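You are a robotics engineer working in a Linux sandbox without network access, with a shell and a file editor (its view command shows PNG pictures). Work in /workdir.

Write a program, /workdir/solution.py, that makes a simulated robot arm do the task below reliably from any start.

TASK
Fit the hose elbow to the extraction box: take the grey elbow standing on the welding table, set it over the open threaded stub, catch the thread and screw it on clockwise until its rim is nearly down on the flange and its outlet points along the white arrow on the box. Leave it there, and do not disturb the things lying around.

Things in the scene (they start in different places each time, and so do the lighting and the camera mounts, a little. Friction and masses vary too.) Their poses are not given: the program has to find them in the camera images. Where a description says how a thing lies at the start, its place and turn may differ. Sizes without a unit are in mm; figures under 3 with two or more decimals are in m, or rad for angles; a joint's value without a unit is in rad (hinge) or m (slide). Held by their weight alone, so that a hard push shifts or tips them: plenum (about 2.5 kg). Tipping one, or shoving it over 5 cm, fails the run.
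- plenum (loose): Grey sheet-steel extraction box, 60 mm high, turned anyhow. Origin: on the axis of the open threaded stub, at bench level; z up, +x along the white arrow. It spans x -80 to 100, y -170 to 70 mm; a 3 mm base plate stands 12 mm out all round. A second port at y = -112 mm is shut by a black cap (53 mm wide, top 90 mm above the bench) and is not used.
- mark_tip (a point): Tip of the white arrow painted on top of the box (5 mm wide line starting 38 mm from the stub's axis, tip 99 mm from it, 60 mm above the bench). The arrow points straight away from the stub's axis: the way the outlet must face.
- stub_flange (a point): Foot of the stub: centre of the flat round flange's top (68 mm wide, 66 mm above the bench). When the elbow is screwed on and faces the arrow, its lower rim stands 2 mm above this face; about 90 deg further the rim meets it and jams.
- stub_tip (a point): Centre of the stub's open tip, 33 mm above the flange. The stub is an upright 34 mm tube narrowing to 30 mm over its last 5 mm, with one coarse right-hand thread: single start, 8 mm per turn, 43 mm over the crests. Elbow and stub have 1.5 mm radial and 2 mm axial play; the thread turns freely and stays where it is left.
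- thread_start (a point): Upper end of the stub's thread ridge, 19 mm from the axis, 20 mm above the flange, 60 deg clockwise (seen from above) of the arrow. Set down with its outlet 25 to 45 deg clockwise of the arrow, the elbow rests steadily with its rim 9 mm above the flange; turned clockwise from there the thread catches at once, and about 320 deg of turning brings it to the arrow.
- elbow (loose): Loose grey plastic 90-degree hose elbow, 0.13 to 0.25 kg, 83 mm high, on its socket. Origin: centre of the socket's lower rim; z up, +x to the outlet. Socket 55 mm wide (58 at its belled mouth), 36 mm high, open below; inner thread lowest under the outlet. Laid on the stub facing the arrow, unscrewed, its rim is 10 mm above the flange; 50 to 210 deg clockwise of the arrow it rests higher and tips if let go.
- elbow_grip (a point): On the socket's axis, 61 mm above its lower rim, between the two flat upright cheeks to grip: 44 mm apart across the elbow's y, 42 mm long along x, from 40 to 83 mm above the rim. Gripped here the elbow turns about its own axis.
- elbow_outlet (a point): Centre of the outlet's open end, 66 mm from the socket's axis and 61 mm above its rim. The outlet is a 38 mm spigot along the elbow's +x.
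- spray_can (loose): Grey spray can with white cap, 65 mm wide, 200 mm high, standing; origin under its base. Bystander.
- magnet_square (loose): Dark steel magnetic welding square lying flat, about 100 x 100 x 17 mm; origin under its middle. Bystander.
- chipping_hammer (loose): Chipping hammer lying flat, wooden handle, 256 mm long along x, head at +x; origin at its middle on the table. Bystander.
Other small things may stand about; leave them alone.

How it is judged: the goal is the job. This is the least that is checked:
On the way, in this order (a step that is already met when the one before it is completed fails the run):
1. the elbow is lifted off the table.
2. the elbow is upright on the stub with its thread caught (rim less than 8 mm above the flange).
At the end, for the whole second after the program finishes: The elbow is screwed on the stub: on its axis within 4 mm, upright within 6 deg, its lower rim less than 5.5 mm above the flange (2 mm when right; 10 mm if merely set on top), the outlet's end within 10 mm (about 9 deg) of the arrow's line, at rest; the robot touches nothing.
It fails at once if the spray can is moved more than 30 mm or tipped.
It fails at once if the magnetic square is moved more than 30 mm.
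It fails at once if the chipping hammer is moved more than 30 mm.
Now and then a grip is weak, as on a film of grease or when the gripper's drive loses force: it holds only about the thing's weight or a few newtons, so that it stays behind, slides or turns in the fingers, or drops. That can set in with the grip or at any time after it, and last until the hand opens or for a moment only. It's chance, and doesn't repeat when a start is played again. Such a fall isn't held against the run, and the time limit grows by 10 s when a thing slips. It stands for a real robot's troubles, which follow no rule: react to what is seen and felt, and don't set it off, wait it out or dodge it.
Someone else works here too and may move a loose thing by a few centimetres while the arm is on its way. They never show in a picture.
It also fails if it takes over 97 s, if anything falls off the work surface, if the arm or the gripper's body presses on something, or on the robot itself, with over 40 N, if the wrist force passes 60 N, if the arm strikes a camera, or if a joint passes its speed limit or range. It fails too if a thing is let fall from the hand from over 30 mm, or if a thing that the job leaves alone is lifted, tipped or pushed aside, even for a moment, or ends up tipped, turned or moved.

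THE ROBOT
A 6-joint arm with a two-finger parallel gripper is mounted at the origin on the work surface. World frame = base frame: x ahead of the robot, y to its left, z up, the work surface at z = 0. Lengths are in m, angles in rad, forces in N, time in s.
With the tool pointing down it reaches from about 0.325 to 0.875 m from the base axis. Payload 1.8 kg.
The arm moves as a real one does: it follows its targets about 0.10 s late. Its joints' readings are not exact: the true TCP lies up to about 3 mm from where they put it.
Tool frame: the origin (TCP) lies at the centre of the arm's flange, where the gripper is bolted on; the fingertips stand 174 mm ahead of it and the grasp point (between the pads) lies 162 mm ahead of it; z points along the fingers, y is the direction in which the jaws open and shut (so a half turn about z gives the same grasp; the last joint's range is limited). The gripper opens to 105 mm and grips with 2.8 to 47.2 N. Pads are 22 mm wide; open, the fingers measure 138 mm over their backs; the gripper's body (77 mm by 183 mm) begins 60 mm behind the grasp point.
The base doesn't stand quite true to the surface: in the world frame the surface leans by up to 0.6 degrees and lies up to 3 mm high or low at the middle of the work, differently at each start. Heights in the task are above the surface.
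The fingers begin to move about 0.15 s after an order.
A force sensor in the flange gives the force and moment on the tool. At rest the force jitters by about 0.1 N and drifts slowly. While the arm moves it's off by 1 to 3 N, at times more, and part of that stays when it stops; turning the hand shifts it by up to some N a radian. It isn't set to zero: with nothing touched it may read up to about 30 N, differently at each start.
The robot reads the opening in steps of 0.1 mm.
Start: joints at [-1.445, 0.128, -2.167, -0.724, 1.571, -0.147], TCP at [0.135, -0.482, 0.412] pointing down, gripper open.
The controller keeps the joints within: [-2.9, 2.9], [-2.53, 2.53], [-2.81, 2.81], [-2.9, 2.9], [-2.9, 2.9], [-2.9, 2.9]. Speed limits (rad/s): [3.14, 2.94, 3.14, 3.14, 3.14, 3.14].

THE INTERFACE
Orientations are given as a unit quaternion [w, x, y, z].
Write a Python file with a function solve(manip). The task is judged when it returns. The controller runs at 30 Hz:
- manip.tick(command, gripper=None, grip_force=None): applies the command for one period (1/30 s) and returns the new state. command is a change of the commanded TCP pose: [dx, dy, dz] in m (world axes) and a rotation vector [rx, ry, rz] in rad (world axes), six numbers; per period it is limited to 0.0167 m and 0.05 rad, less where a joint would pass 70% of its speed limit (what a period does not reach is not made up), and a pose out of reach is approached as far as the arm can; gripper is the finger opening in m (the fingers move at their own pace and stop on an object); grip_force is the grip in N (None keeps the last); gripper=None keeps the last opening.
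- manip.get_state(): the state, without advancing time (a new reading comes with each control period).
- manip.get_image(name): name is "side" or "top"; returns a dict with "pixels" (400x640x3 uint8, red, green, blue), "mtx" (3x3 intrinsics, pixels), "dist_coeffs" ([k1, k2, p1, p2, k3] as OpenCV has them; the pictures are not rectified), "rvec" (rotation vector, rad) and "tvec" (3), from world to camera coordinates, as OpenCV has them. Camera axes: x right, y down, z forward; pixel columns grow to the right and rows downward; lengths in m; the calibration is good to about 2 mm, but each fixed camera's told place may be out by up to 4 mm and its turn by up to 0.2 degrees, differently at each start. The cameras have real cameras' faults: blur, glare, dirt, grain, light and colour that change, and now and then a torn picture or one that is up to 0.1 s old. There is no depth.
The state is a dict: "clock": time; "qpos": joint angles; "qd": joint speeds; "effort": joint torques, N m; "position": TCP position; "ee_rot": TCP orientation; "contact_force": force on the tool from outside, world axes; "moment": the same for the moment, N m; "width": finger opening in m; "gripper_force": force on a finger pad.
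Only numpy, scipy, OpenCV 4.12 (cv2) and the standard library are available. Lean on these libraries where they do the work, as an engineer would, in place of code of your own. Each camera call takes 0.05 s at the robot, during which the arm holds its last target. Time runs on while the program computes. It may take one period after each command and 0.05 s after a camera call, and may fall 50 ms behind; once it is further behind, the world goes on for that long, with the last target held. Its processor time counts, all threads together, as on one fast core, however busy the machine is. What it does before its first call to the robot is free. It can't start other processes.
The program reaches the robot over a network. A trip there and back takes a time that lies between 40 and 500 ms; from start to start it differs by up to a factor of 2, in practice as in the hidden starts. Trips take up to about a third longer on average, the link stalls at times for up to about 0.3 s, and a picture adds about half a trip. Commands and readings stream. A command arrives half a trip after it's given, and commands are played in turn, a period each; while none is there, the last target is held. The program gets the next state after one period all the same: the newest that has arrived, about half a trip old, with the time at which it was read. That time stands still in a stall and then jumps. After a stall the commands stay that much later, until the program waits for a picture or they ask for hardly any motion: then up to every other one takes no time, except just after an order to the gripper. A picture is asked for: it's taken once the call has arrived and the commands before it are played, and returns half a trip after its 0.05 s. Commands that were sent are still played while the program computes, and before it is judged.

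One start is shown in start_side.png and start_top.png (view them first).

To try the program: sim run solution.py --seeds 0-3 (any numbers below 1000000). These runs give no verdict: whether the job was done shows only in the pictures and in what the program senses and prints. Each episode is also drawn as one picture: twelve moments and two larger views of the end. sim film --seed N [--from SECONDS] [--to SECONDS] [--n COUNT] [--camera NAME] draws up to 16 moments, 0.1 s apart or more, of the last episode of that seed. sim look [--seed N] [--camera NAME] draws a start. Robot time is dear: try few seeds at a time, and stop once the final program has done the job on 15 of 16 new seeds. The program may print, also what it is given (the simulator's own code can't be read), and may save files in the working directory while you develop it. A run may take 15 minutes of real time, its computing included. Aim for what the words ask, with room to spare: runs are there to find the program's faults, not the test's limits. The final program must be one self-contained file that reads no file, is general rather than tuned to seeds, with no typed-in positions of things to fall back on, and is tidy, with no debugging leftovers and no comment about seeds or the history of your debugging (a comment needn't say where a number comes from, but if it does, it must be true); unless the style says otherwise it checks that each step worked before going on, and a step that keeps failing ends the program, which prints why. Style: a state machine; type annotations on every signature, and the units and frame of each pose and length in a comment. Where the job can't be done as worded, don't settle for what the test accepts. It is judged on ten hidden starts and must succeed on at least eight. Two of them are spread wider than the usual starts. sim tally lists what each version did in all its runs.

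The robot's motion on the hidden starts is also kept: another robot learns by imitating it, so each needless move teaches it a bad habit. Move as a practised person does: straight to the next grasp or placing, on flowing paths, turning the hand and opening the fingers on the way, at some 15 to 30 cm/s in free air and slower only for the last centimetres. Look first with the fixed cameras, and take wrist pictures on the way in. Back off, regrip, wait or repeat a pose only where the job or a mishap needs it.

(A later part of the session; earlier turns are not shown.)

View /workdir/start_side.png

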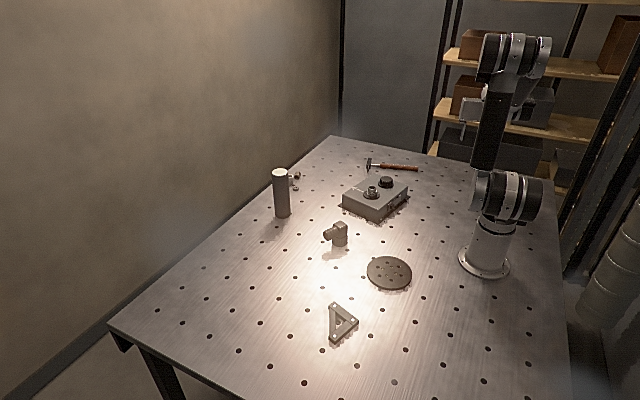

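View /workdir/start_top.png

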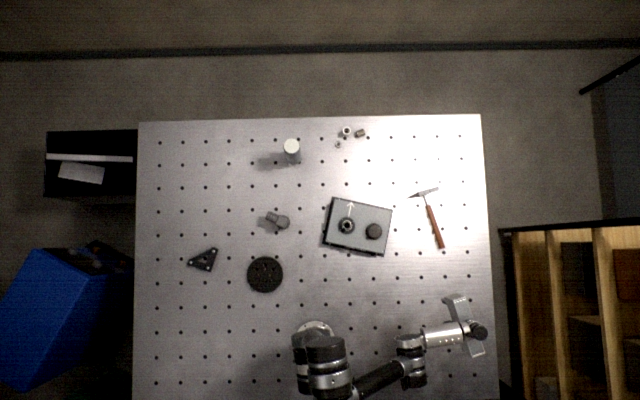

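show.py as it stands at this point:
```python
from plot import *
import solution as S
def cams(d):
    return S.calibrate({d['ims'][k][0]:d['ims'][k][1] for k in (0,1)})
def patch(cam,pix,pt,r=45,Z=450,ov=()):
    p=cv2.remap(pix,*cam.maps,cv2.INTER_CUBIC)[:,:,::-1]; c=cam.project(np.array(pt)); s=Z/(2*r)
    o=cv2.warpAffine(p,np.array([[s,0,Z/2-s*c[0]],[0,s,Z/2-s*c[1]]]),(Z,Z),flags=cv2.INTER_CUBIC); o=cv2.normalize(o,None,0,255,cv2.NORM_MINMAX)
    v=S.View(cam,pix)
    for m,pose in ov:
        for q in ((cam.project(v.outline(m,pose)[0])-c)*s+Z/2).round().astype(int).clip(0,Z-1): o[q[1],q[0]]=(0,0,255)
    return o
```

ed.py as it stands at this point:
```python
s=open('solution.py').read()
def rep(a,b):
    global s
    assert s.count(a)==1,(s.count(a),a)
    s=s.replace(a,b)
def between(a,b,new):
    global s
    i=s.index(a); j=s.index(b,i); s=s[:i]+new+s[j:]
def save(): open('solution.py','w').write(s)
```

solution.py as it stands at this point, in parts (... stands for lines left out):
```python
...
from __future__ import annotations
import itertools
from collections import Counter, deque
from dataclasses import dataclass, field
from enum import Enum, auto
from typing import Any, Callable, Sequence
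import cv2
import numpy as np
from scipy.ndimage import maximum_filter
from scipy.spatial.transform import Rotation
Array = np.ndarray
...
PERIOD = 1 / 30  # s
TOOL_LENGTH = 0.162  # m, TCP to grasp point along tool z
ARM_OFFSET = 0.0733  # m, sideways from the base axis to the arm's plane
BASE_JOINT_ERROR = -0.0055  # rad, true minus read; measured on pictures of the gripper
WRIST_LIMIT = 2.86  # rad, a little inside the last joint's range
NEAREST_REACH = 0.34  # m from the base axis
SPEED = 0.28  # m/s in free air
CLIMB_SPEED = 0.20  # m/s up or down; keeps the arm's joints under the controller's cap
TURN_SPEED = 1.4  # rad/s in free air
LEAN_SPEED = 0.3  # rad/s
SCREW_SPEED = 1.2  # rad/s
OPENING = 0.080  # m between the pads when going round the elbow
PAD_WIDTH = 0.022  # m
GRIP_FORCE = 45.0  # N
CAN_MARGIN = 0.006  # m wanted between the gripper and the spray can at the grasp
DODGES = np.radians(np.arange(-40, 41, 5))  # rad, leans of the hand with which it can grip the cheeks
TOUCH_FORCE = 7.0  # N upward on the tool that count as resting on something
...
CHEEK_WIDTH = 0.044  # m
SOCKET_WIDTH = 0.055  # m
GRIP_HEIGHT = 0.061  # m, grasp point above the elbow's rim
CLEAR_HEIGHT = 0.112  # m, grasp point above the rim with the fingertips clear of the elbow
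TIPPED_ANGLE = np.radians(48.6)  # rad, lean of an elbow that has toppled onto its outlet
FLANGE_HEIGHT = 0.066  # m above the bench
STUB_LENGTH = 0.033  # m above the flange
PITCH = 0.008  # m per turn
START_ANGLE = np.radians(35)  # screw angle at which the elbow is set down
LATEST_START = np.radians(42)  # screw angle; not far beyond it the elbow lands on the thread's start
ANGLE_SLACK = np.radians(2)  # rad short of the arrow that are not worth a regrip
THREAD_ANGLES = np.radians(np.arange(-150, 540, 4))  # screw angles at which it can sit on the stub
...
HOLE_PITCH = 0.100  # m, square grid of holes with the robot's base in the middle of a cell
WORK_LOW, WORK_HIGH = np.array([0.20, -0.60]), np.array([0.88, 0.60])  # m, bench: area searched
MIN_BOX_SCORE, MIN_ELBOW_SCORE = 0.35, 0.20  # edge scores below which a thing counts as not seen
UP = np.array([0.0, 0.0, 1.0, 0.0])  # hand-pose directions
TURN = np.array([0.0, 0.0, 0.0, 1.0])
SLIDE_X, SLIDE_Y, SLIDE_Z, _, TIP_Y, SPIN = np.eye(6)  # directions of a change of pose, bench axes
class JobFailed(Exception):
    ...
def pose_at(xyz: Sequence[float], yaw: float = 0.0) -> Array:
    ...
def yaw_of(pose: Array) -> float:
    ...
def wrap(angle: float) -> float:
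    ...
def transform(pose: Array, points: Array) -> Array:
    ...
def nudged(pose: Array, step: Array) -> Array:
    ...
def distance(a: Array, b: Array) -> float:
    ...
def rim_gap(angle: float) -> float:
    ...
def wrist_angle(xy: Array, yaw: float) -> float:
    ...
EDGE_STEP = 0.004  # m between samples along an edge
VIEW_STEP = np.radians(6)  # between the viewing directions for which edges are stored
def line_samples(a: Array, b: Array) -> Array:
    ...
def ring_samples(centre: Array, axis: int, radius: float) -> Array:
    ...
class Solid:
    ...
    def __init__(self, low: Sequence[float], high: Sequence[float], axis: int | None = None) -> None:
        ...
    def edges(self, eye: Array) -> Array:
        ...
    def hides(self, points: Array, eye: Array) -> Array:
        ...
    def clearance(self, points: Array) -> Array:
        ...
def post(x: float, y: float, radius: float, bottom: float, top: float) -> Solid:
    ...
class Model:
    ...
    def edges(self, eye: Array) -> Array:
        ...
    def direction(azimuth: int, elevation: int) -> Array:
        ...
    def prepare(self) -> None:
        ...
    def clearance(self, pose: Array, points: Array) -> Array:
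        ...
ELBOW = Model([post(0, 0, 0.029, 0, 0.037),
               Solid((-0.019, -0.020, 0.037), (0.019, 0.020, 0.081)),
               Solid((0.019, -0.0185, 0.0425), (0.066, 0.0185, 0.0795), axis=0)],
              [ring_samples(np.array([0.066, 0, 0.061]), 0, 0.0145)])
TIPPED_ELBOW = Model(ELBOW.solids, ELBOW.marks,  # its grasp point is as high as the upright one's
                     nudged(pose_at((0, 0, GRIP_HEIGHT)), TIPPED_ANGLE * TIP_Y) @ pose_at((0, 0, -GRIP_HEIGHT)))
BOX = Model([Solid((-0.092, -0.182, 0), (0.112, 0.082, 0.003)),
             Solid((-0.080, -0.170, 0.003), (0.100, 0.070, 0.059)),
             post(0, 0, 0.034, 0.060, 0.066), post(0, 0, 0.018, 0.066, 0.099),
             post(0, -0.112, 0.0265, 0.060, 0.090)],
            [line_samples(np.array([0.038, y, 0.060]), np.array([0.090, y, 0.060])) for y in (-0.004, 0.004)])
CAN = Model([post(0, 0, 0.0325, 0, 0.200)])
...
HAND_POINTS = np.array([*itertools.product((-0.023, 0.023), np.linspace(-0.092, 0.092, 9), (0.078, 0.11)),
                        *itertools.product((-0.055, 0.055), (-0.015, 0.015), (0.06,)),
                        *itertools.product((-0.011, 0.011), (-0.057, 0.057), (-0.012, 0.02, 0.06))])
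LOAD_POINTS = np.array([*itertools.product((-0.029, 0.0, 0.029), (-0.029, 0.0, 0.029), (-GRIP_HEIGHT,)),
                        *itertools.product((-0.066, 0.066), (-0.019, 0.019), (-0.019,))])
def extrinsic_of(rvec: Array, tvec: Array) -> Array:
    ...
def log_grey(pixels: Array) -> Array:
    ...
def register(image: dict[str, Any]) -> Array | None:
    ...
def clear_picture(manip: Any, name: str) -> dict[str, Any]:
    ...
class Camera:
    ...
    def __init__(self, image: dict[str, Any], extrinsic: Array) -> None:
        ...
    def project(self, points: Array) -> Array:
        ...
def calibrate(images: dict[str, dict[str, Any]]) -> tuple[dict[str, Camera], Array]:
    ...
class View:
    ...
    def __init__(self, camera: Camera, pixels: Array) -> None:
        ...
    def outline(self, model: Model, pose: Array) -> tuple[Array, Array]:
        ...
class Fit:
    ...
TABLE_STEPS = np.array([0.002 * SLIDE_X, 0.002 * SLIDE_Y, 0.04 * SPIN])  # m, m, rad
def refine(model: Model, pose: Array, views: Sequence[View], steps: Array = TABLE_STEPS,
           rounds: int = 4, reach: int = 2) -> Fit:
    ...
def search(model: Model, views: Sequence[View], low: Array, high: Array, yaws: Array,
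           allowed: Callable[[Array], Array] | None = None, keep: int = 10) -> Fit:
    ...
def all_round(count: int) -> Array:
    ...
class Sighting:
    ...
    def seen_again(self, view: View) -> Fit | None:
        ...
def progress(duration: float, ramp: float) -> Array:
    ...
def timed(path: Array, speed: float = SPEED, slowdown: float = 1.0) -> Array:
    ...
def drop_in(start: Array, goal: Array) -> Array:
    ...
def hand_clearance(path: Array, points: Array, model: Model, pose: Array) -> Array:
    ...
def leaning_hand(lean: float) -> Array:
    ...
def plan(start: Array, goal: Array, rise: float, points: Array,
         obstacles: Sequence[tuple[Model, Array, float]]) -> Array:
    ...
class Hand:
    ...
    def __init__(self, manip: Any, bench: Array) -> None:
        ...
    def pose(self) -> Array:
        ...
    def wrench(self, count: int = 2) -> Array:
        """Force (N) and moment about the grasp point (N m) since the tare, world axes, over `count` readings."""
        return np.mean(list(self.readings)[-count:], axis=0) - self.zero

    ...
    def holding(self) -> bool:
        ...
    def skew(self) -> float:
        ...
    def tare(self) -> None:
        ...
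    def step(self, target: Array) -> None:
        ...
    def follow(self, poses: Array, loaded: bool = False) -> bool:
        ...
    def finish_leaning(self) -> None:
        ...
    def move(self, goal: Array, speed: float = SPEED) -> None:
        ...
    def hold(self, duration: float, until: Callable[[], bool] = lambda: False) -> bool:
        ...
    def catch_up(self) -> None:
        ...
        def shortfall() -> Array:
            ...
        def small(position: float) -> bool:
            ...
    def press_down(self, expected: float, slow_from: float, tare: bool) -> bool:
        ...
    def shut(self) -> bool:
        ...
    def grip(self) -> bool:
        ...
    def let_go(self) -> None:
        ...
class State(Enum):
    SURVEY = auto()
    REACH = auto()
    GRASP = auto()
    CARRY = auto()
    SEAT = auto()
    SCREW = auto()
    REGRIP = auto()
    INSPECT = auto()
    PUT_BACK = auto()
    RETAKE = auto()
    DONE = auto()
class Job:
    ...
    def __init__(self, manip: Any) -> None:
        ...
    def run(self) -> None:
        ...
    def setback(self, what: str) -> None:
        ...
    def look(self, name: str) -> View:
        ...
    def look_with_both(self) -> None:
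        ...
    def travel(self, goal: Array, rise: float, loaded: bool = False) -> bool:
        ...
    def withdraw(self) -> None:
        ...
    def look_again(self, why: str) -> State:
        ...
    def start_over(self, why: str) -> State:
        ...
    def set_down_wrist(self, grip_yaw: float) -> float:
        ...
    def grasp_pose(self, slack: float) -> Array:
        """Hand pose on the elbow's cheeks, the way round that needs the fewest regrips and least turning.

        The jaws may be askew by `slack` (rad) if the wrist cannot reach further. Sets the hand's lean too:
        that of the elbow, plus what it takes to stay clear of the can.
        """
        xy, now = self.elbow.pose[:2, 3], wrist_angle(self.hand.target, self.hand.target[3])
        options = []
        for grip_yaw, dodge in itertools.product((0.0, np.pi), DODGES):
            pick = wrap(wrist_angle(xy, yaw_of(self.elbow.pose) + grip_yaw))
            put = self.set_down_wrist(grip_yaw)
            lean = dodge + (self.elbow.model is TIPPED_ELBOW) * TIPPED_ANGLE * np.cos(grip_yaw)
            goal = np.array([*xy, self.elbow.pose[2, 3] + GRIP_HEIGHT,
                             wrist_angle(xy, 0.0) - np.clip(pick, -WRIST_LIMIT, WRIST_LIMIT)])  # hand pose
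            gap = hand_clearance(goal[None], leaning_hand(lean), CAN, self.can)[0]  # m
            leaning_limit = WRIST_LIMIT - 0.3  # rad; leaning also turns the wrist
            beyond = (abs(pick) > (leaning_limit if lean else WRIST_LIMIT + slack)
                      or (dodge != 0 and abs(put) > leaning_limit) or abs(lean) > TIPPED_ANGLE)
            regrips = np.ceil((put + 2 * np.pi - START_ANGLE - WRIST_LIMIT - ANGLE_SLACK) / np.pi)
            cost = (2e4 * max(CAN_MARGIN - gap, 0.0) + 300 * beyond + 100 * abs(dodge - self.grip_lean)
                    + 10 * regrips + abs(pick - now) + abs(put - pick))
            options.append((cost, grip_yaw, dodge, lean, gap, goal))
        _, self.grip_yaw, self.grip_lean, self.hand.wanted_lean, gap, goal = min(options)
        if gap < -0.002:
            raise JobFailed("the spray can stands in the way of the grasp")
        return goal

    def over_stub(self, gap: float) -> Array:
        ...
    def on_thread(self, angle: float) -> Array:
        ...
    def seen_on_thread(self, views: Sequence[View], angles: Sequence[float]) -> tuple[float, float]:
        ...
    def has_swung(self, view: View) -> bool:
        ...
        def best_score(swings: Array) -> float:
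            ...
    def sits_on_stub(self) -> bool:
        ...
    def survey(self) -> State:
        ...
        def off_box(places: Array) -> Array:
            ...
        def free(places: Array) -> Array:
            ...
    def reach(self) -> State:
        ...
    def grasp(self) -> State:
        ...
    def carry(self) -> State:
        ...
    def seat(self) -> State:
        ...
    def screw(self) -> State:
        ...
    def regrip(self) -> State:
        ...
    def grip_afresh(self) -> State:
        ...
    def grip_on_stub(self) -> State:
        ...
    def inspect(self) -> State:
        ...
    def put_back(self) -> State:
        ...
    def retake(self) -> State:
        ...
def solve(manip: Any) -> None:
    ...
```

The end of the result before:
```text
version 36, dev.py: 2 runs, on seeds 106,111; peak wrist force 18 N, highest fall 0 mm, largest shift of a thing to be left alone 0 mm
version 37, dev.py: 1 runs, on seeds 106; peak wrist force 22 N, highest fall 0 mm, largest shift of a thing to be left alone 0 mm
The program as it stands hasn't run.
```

```bash
cd /workdir; cat dbg1.py >> inj.py; cat >> inj.py <<'E'
def can(x,y):
    def f(o,j):
        j.can=j.elbow.pose@pose_at((x/1e3,y/1e3,0))
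        return o(j)
    _wrap(Job,'reach',f)
E
. ./t.sh; t 107 "can(-8,-111)" ; t 109 "can(10,112); offset(5,-4)"; t 110 "offset(-6,4)"
```

```text
=== can(-8,-111)
seed 107: ran (34.38 s, 0.87 s of it while the program computed)
  peaks : {'wrist_N': 19.63, 'joint_speed': 0.45}
    9.9 DBG can in hand [-0.008 -0.111] clr [0.00636008] gy 0.0 lean 35.0 w 0.043955999999999995
    32.2 the elbow is screwed on, 0.6 deg off the arrow
    log 90
=== can(10,112); offset(5,-4)
seed 109: ran (34.88 s, 0.87 s of it while the program computed)
  peaks : {'wrist_N': 17.01, 'joint_speed': 0.45}
    8.6 DBG can in hand [-0.01  -0.112] clr [0.00859379] gy 3.141592653589793 lean 35.0 w 0.043808
    32.6 the elbow is screwed on, 3.2 deg off the arrow
    log 91
=== offset(-6,4)
seed 110: ran (26.71 s, 0.86 s of it while the program computed)
  peaks : {'wrist_N': 9.5, 'joint_speed': 0.46}
    7.2 DBG can in hand [-0.0515 -0.3624] clr [0.23940354] gy 0.0 lean 0.0 w 0.043808
    24.3 the elbow is screwed on, 0.9 deg off the arrow
    log 92
```

```bash
cd /workdir; cat > q.py <<'E'
from show import *
import pickle
d=pickle.load(open('logs/r091.pkl','rb')); print(d['notes'])
c,b=cams(d); out=[]
for ks in ((0,1),(-2,-1)):
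    v=[S.View(c[d['ims'][k][0]],d['ims'][k][1]['pixels']) for k in ks]
    f=S.search(S.BOX,v,S.WORK_LOW,S.WORK_HIGH,S.all_round(36)); print(f.pose[:2,3],np.degrees(S.yaw_of(f.pose)),f.score)
    out.append(patch(c['top'],d['ims'][ks[0]][1]['pixels'],f.pose[:3,3]+[0,0,.06],r=60,Z=600))
cv2.imwrite('b.png',np.hstack(out))
E
python3 q.py; python3 plot.py 91 13 33
```

View /workdir/b.png

View /workdir/a.png

```text
[(0, 'survey'), (0, 'reach'), (158, 'grasp'), (206, 'DBG can in hand [-0.01  -0.112] clr [0.00859379] gy 3.141592653589793 lean 35.0 w 0.043808'), (206, 'carry'), (348, 'seat'), (583, 'screw'), (728, 'regrip'), (839, 'screw'), (911, 'inspect'), (911, 'the elbow is screwed on, 3.2 deg off the arrow')]
[ 0.59925 -0.01175] -13.437746770784942 1.200225055217743
[ 0.60175 -0.01775] -16.562253229215102 0.9286347031593323
```

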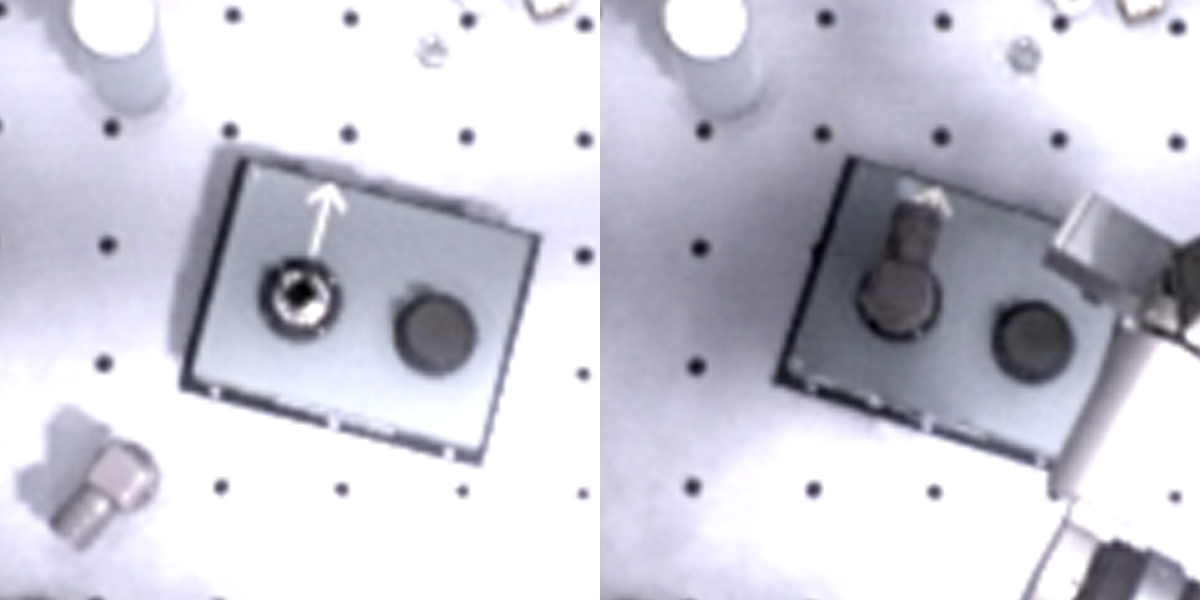

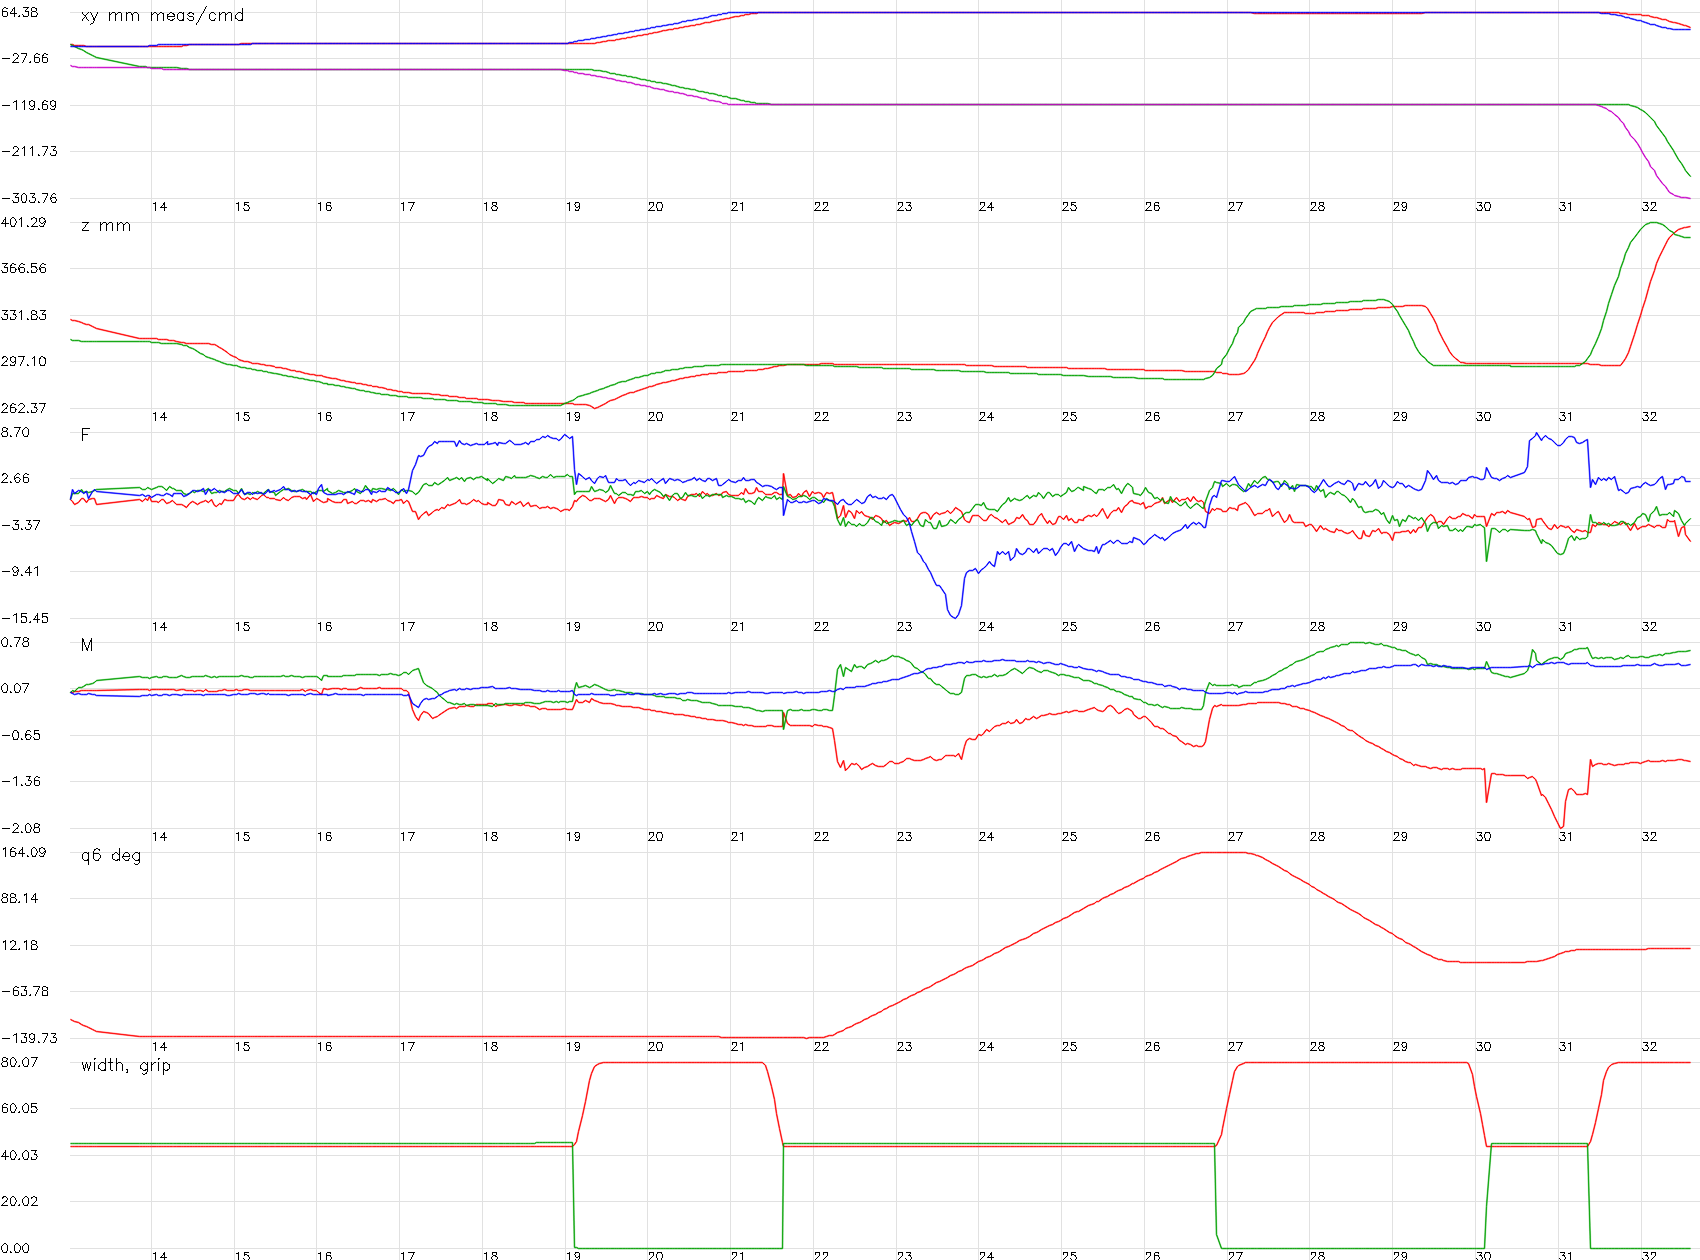

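```bash
cd /workdir; cat > e.py <<'E'
from ed import *
rep('''        """Hand pose on the elbow's cheeks, the way round that needs the fewest regrips and least turning.
''','''        """Hand pose on the elbow's cheeks: clear of the can, then with the fewest regrips and least turning.
''')
rep('''        options = []
        for grip_yaw, dodge''','''        leaning_limit = WRIST_LIMIT - 0.3  # rad; leaning also turns the wrist
        options = []
        for grip_yaw, dodge''')
rep('''            leaning_limit = WRIST_LIMIT - 0.3  # rad; leaning also turns the wrist
            beyond''','''            beyond''')
rep('''Force (N) and moment about the grasp point (N m) since the tare, world axes, over `count` readings.''','''Force (N) and moment about the grasp point (N m) since the tare, world axes; mean of `count`.''')
save()
E
python3 e.py; python3 -m pyflakes solution.py; awk 'length>116' solution.py; diff solution_v35.py solution.py; sim run solution.py --seeds 200-215 | grep -v -e "printed:" | grep -v -E '^ +[a-z]+$' | sed 's/(forces smoothed.*limit)//'; sim tally | tail -1
```

```text
40a41,42
> CAN_MARGIN = 0.006  # m wanted between the gripper and the spray can at the grasp
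> DODGES = np.radians(np.arange(-40, 41, 5))  # rad, leans of the hand with which it can grip the cheeks
481a484,488
> def leaning_hand(lean: float) -> Array:
>     """Points on the gripper at a lean (rad): m, from the grasp point, upright hand axes."""
>     return Rotation.from_euler("y", lean).apply(HAND_POINTS)
> 
> 
535c542
<         """Force (N) and moment about the TCP (N m) since the tare, world axes, over `count` readings."""
---
>         """Force (N) and moment about the grasp point (N m) since the tare, world axes; mean of `count`."""
550,554d556
<     @property
<     def outside(self) -> Array:
<         """Points on the gripper at the wanted lean (m, from the grasp point, upright hand axes)."""
<         return Rotation.from_euler("y", self.wanted_lean).apply(HAND_POINTS)
< 
569c571,573
<         self.readings.append(np.append(self.state["contact_force"], self.state["moment"]))
---
>         force = self.state["contact_force"]
>         moment = self.state["moment"] - np.cross(rotation.apply([0, 0, TOOL_LENGTH]), force)
>         self.readings.append(np.append(force, moment))
579a584,588
>         self.finish_leaning()
>         return True
> 
>     def finish_leaning(self) -> None:
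>         """Keep the grasp point still until the hand has the wanted lean."""
582d590
<         return True
703a712
>         self.grip_lean = 0.0  # rad, hand's lean against the elbow's, to stay clear of the can
739c748,749
<         points = np.vstack([self.hand.outside, LOAD_POINTS]) if loaded else self.hand.outside
---
>         outside = leaning_hand(self.hand.wanted_lean)
>         points = np.vstack([outside, LOAD_POINTS]) if loaded else outside
748c758
<         self.hand.wanted_lean = 0.0
---
>         self.hand.wanted_lean = self.grip_lean
752a763
>         self.hand.wanted_lean = self.grip_lean = 0.0
774c785
<         """Hand pose on the elbow's cheeks, the way round that needs the fewest regrips and least turning.
---
>         """Hand pose on the elbow's cheeks: clear of the can, then with the fewest regrips and least turning.
776c787,788
<         The jaws may be askew by `slack` (rad) if the wrist cannot reach further. Sets the hand's lean too.
---
>         The jaws may be askew by `slack` (rad) if the wrist cannot reach further. Sets the hand's lean too:
>         that of the elbow, plus what it takes to stay clear of the can.
778,779d789
<         tipped = self.elbow.model is TIPPED_ELBOW
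<         limit = WRIST_LIMIT - 0.3 if tipped else WRIST_LIMIT + slack  # rad; leaning also turns the wrist
780a791
>         leaning_limit = WRIST_LIMIT - 0.3  # rad; leaning also turns the wrist
782c793
<         for grip_yaw in (0.0, np.pi):
---
>         for grip_yaw, dodge in itertools.product((0.0, np.pi), DODGES):
784a796,801
>             lean = dodge + (self.elbow.model is TIPPED_ELBOW) * TIPPED_ANGLE * np.cos(grip_yaw)
>             goal = np.array([*xy, self.elbow.pose[2, 3] + GRIP_HEIGHT,
>                              wrist_angle(xy, 0.0) - np.clip(pick, -WRIST_LIMIT, WRIST_LIMIT)])  # hand pose
>             gap = hand_clearance(goal[None], leaning_hand(lean), CAN, self.can)[0]  # m
>             beyond = (abs(pick) > (leaning_limit if lean else WRIST_LIMIT + slack)
>                       or (dodge != 0 and abs(put) > leaning_limit) or abs(lean) > TIPPED_ANGLE)
786,790c803,809
<             cost = 100 * (abs(pick) > limit) + 10 * regrips + abs(pick - now) + abs(put - pick)
<             options.append((cost, np.clip(pick, -WRIST_LIMIT, WRIST_LIMIT), grip_yaw))
<         _, pick, self.grip_yaw = min(options)
<         self.hand.wanted_lean = tipped * TIPPED_ANGLE * np.cos(self.grip_yaw)
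<         return np.array([*xy, self.elbow.pose[2, 3] + GRIP_HEIGHT, wrist_angle(xy, 0.0) - pick])
---
>             cost = (2e4 * max(CAN_MARGIN - gap, 0.0) + 300 * beyond + 100 * abs(dodge - self.grip_lean)
>                     + 10 * regrips + abs(pick - now) + abs(put - pick))
>             options.append((cost, grip_yaw, dodge, lean, gap, goal))
>         _, self.grip_yaw, self.grip_lean, self.hand.wanted_lean, gap, goal = min(options)
>         if gap < -0.002:
>             raise JobFailed("the spray can stands in the way of the grasp")
>         return goal
881,882c900
<         if hand_clearance(goal[None], hand.outside, CAN, self.can)[0] < -0.003:
<             raise JobFailed("the spray can stands in the way of the grasp")
---
>         hand.finish_leaning()
892c910
<         hand.wanted_lean = 0.0
---
>         hand.wanted_lean = self.grip_lean
924,925c942
<                 hand.let_go()
<                 return self.grip_on_stub()
---
>                 return self.grip_afresh()
927c944
<                 return State.SCREW
---
>                 return self.grip_afresh() if self.grip_lean else State.SCREW
934,935c951,952
<             depth = hand.pose[2] + TOOL_LENGTH - FLANGE_HEIGHT - STUB_LENGTH  # m, TCP to the tip
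<             touch = np.array([-depth * fx - my, mx - depth * fy]) / fz  # m from the tool's axis, bench
---
>             depth = hand.pose[2] - FLANGE_HEIGHT - STUB_LENGTH  # m, grasp point above the tip
>             touch = np.array([-depth * fx - my, mx - depth * fy]) / fz  # m from the socket's axis, bench
970a988,994
>     def grip_afresh(self) -> State:
>         """Leave the elbow resting on the thread, stand the hand upright, and grip again."""
>         self.hand.let_go()
>         self.hand.wanted_lean = self.grip_lean = 0.0
>         self.hand.finish_leaning()
>         return self.grip_on_stub()
> 
985c1009
<         felt, _ = self.seen_on_thread(self.views, self.angle + np.radians(np.arange(-4, 5, 2)))
---
>         felt, _ = self.seen_on_thread(self.views, self.angle + np.radians(np.arange(-6, 7, 2)))
989c1013
<         if seen > 1.06 * felt:  # the wrist gives the angle more finely, unless the pictures disagree
---
>         if seen > 1.08 * felt:  # the wrist gives the angle more finely, unless the pictures disagree
seed 200: ran (27.42 s, 0.72 s of it while the program computed)
  peaks : {'wrist_N': 21.03, 'joint_speed': 0.52}
    the elbow is screwed on, 0.0 deg off the arrow
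seed 201: ran (26.72 s, 0.78 s of it while the program computed)
  peaks : {'wrist_N': 13.89, 'joint_speed': 0.45}
    the elbow is screwed on, 0.6 deg off the arrow
seed 202: ran (25.75 s, 0.74 s of it while the program computed)
  peaks : {'wrist_N': 20.11, 'joint_speed': 0.45}
    the elbow is screwed on, 0.0 deg off the arrow
seed 203: ran (27.48 s, 0.73 s of it while the program computed)
  peaks : {'wrist_N': 4.86, 'joint_speed': 0.61}; upsets: ['elbow was moved 23 mm at 4.8 s']
    the elbow is screwed on, 0.3 deg off the arrow
seed 204: ran (27.44 s, 0.72 s of it while the program computed)
  peaks : {'wrist_N': 17.27, 'joint_speed': 0.45}
    the elbow is screwed on, 0.3 deg off the arrow
seed 205: ran (27.2 s, 0.71 s of it while the program computed)
  peaks : {'wrist_N': 16.22, 'joint_speed': 0.45}; upsets: ['elbow was moved 21 mm at 4.7 s']
    the elbow is screwed on, 0.3 deg off the arrow
seed 206: ran (26.57 s, 0.74 s of it while the program computed)
  peaks : {'wrist_N': 11.8, 'joint_speed': 0.54}; upsets: ['elbow was moved 22 mm at 4.4 s']
    the elbow is screwed on, 0.8 deg off the arrow
seed 207: ran (28.48 s, 0.7 s of it while the program computed)
  peaks : {'wrist_N': 23.64, 'joint_speed': 0.45}; upsets: ['elbow was moved 16 mm at 4.0 s']
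    the elbow is screwed on, 0.3 deg off the arrow
seed 208: ran (23.82 s, 0.7 s of it while the program computed)
  peaks : {'wrist_N': 17.71, 'joint_speed': 0.48}
    the elbow is screwed on, 2.0 deg off the arrow
seed 209: ran (27.28 s, 0.78 s of it while the program computed)
  peaks : {'wrist_N': 19.02, 'joint_speed': 0.56}
    the elbow is screwed on, 0.6 deg off the arrow
seed 210: ran (28.61 s, 0.7 s of it while the program computed)
  peaks : {'wrist_N': 19.91, 'joint_speed': 0.45}; upsets: ['elbow was moved 23 mm at 5.1 s']
    the elbow is screwed on, 0.0 deg off the arrow
seed 211: ran (23.22 s, 0.74 s of it while the program computed)
  peaks : {'wrist_N': 18.74, 'joint_speed': 0.44}; upsets: ['elbow was moved 22 mm at 5.1 s']
    the elbow is screwed on, 0.3 deg off the arrow
seed 212: ran (26.98 s, 0.7 s of it while the program computed)
  peaks : {'wrist_N': 17.16, 'joint_speed': 0.57}
    the elbow is screwed on, 0.6 deg off the arrow
seed 213: ran (31.22 s, 0.7 s of it while the program computed)
  peaks : {'wrist_N': 16.43, 'joint_speed': 0.45}
    the elbow is screwed on, 0.6 deg off the arrow
seed 214: ran (26.82 s, 0.79 s of it while the program computed)
  peaks : {'wrist_N': 14.38, 'joint_speed': 0.45}; upsets: ['elbow was moved 24 mm at 4.3 s']
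    the elbow is screwed on, 0.3 deg off the arrow
seed 215: ran (26.47 s, 0.78 s of it while the program computed)
  peaks : {'wrist_N': 13.02, 'joint_speed': 0.45}; upsets: ['elbow was moved 25 mm at 4.0 s']
    the elbow is screwed on, 0.3 deg off the arrow
seed 200 drawn, picture: /workdir/pics/film_174_200.png
seed 201 drawn, picture: /workdir/pics/film_174_201.png
seed 202 drawn, picture: /workdir/pics/film_174_202.png
seed 203 drawn, picture: /workdir/pics/film_174_203.png
seed 204 drawn, picture: /workdir/pics/film_174_204.png
seed 205 drawn, picture: /workdir/pics/film_174_205.png
seed 206 drawn, picture: /workdir/pics/film_174_206.png
seed 207 drawn, picture: /workdir/pics/film_174_207.png
seed 208 drawn, picture: /workdir/pics/film_174_208.png
seed 209 drawn, picture: /workdir/pics/film_174_209.png
seed 210 drawn, picture: /workdir/pics/film_174_210.png
seed 211 drawn, picture: /workdir/pics/film_174_211.png
seed 212 drawn, picture: /workdir/pics/film_174_212.png
seed 213 drawn, picture: /workdir/pics/film_174_213.png
seed 214 drawn, picture: /workdir/pics/film_174_214.png
seed 215 drawn, picture: /workdir/pics/film_174_215.png
16 run
version 41, solution.py as it stands: 16 runs, on seeds 200-215; peak wrist force 24 N, highest fall 0 mm, largest shift of a thing to be left alone 0 mm
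```

```bash
cd /workdir; python3 - <<'E'
import cv2,numpy as np
for name,(y0,y1,x0,x1),f in (('a',(150,360,230,500),1.6),('b',(130,300,810,1030),2.0)):
    t=[]
    for s in range(200,216):
        im=cv2.imread(f'pics/film_174_{s}.png'); c=im[675+y0:675+y1,x0:x1]
        c=cv2.resize(c,None,fx=f,fy=f,interpolation=cv2.INTER_CUBIC); cv2.putText(c,str(s),(5,20),0,.7,(0,255,255),2); t.append(c)
    cv2.imwrite(name+'.png',np.vstack([np.hstack(t[i:i+4]) for i in range(0,16,4)]))
E
sim tally | head -30; grep -n -i -E "seed|dbg|debug|open\(" solution.py
```

View /workdir/a.png

View /workdir/b.png

```text
versions 1-29: 130 runs
version 30, dev.py: 1 runs, on seeds 35; peak wrist force 53 N, highest fall 0 mm, largest shift of a thing to be left alone 0 mm
version 31, dev.py: 1 runs, on seeds 27; peak wrist force 4 N, highest fall 31 mm, largest shift of a thing to be left alone 0 mm
version 32, dev.py: 2 runs, on seeds 35; peak wrist force 14 N, highest fall 0 mm, largest shift of a thing to be left alone 0 mm
version 33, dev.py: 1 runs, on seeds 39; peak wrist force 15 N, highest fall 0 mm, largest shift of a thing to be left alone 0 mm
version 34, dev.py: 1 runs, on seeds 40; peak wrist force 6 N, highest fall 5 mm, largest shift of a thing to be left alone 0 mm
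version 35, solution.py: 16 runs, on seeds 100-115; peak wrist force 24 N, highest fall 0 mm, largest shift of a thing to be left alone 0 mm
version 36, dev.py: 2 runs, on seeds 106,111; peak wrist force 18 N, highest fall 0 mm, largest shift of a thing to be left alone 0 mm
version 37, dev.py: 1 runs, on seeds 106; peak wrist force 22 N, highest fall 0 mm, largest shift of a thing to be left alone 0 mm
version 38, dev.py: 1 runs, on seeds 107; peak wrist force 20 N, highest fall 0 mm, largest shift of a thing to be left alone 0 mm
version 39, dev.py: 1 runs, on seeds 109; peak wrist force 17 N, highest fall 0 mm, largest shift of a thing to be left alone 0 mm
version 40, dev.py: 1 runs, on seeds 110; peak wrist force 10 N, highest fall 0 mm, largest shift of a thing to be left alone 0 mm
version 41, solution.py as it stands: 16 runs, on seeds 200-215; peak wrist force 24 N, highest fall 0 mm, largest shift of a thing to be left alone 0 mm
```

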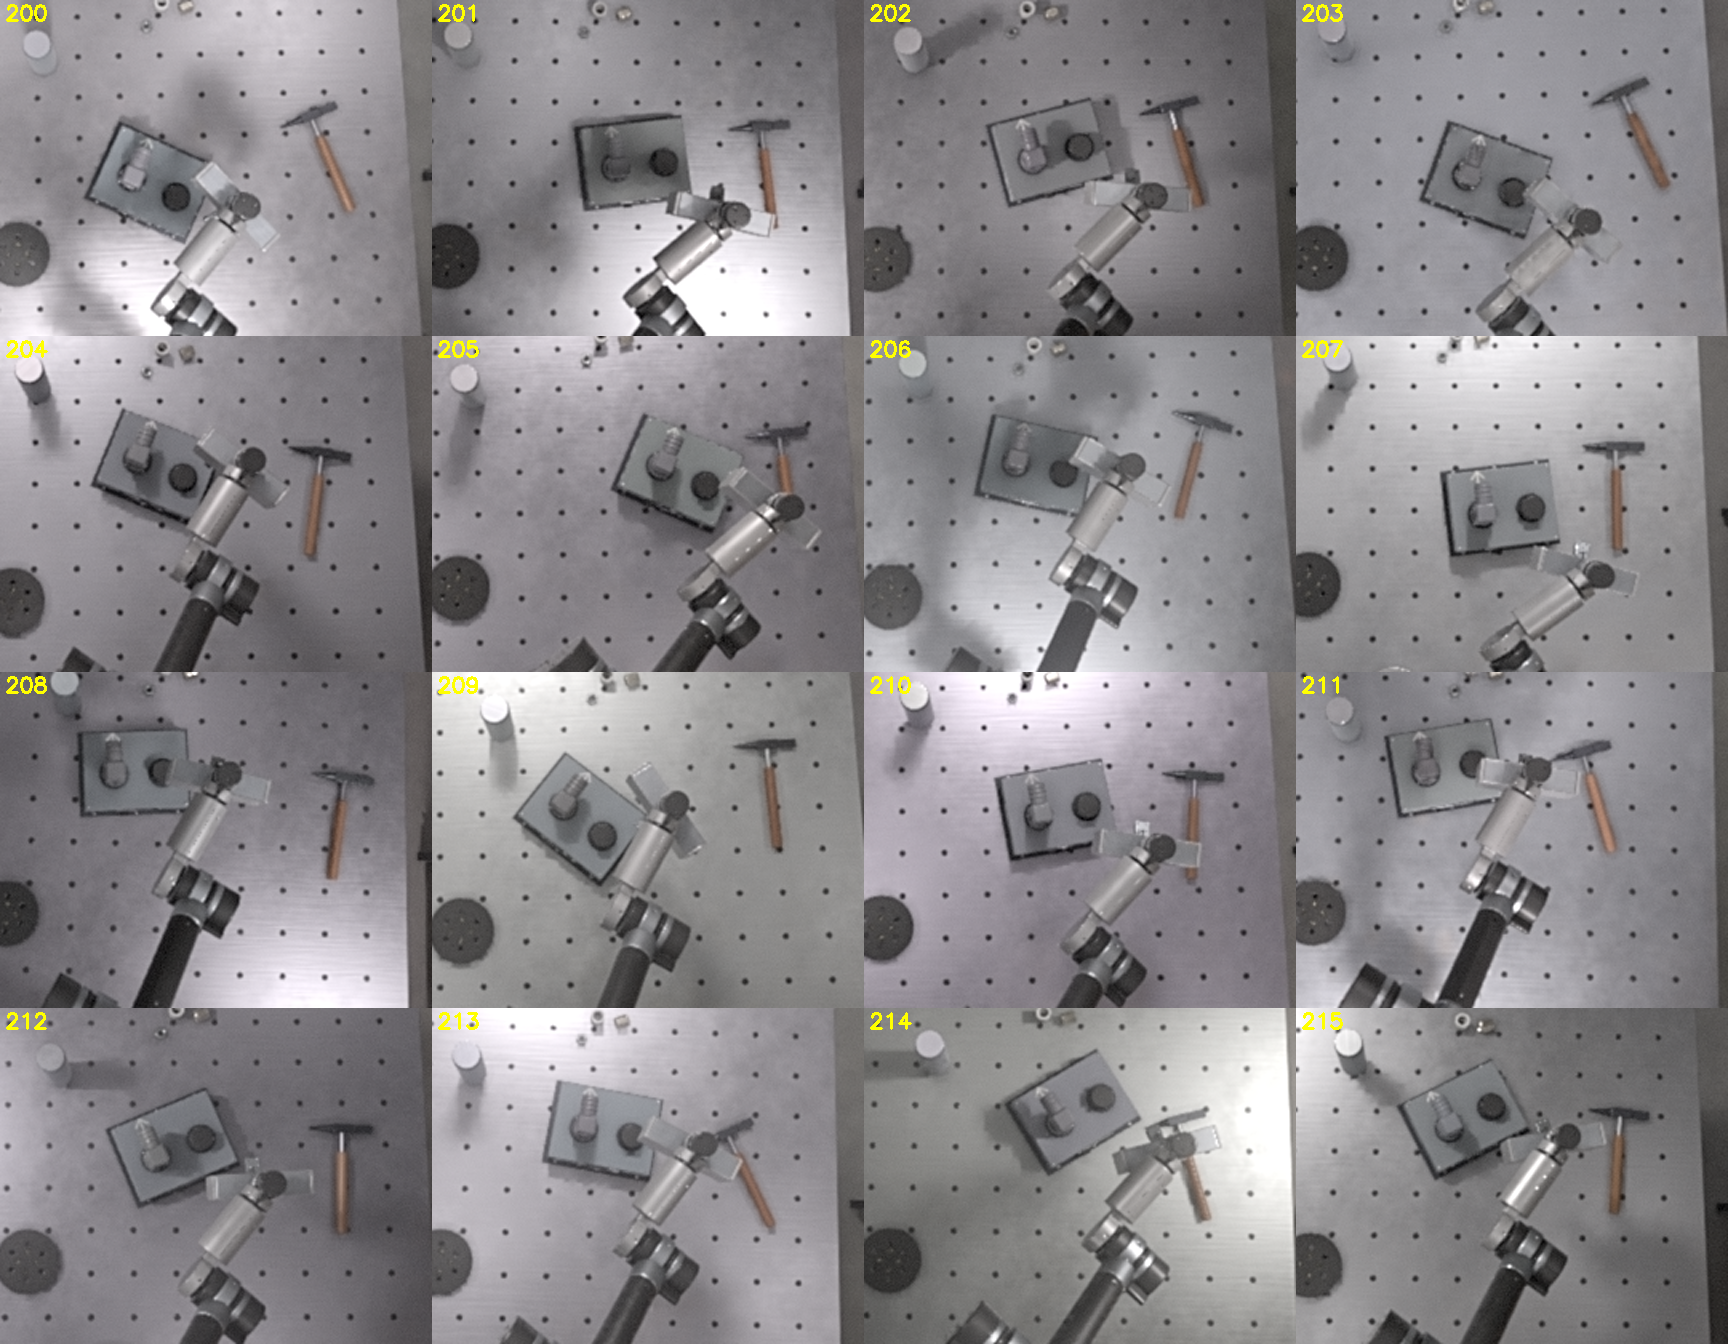

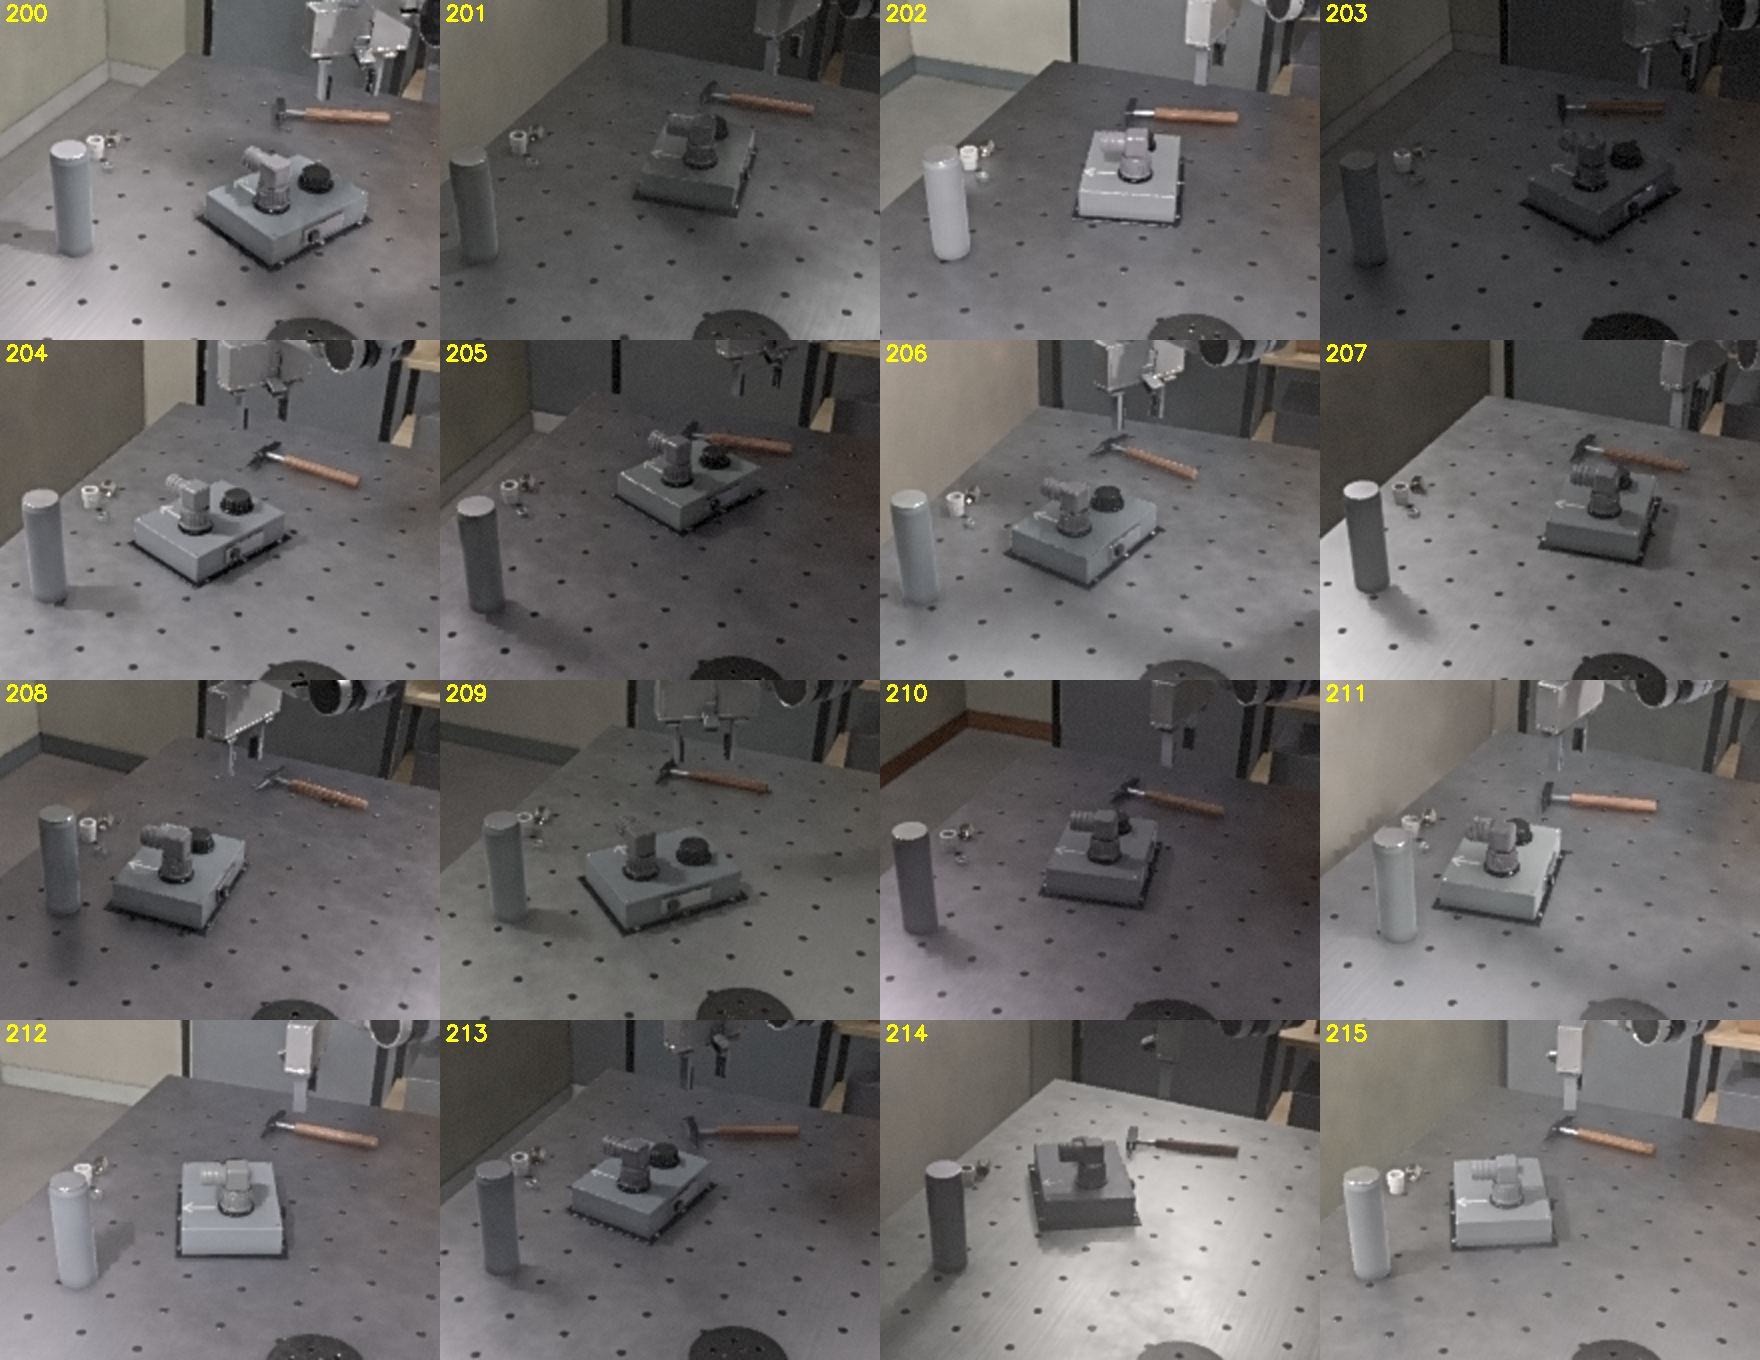

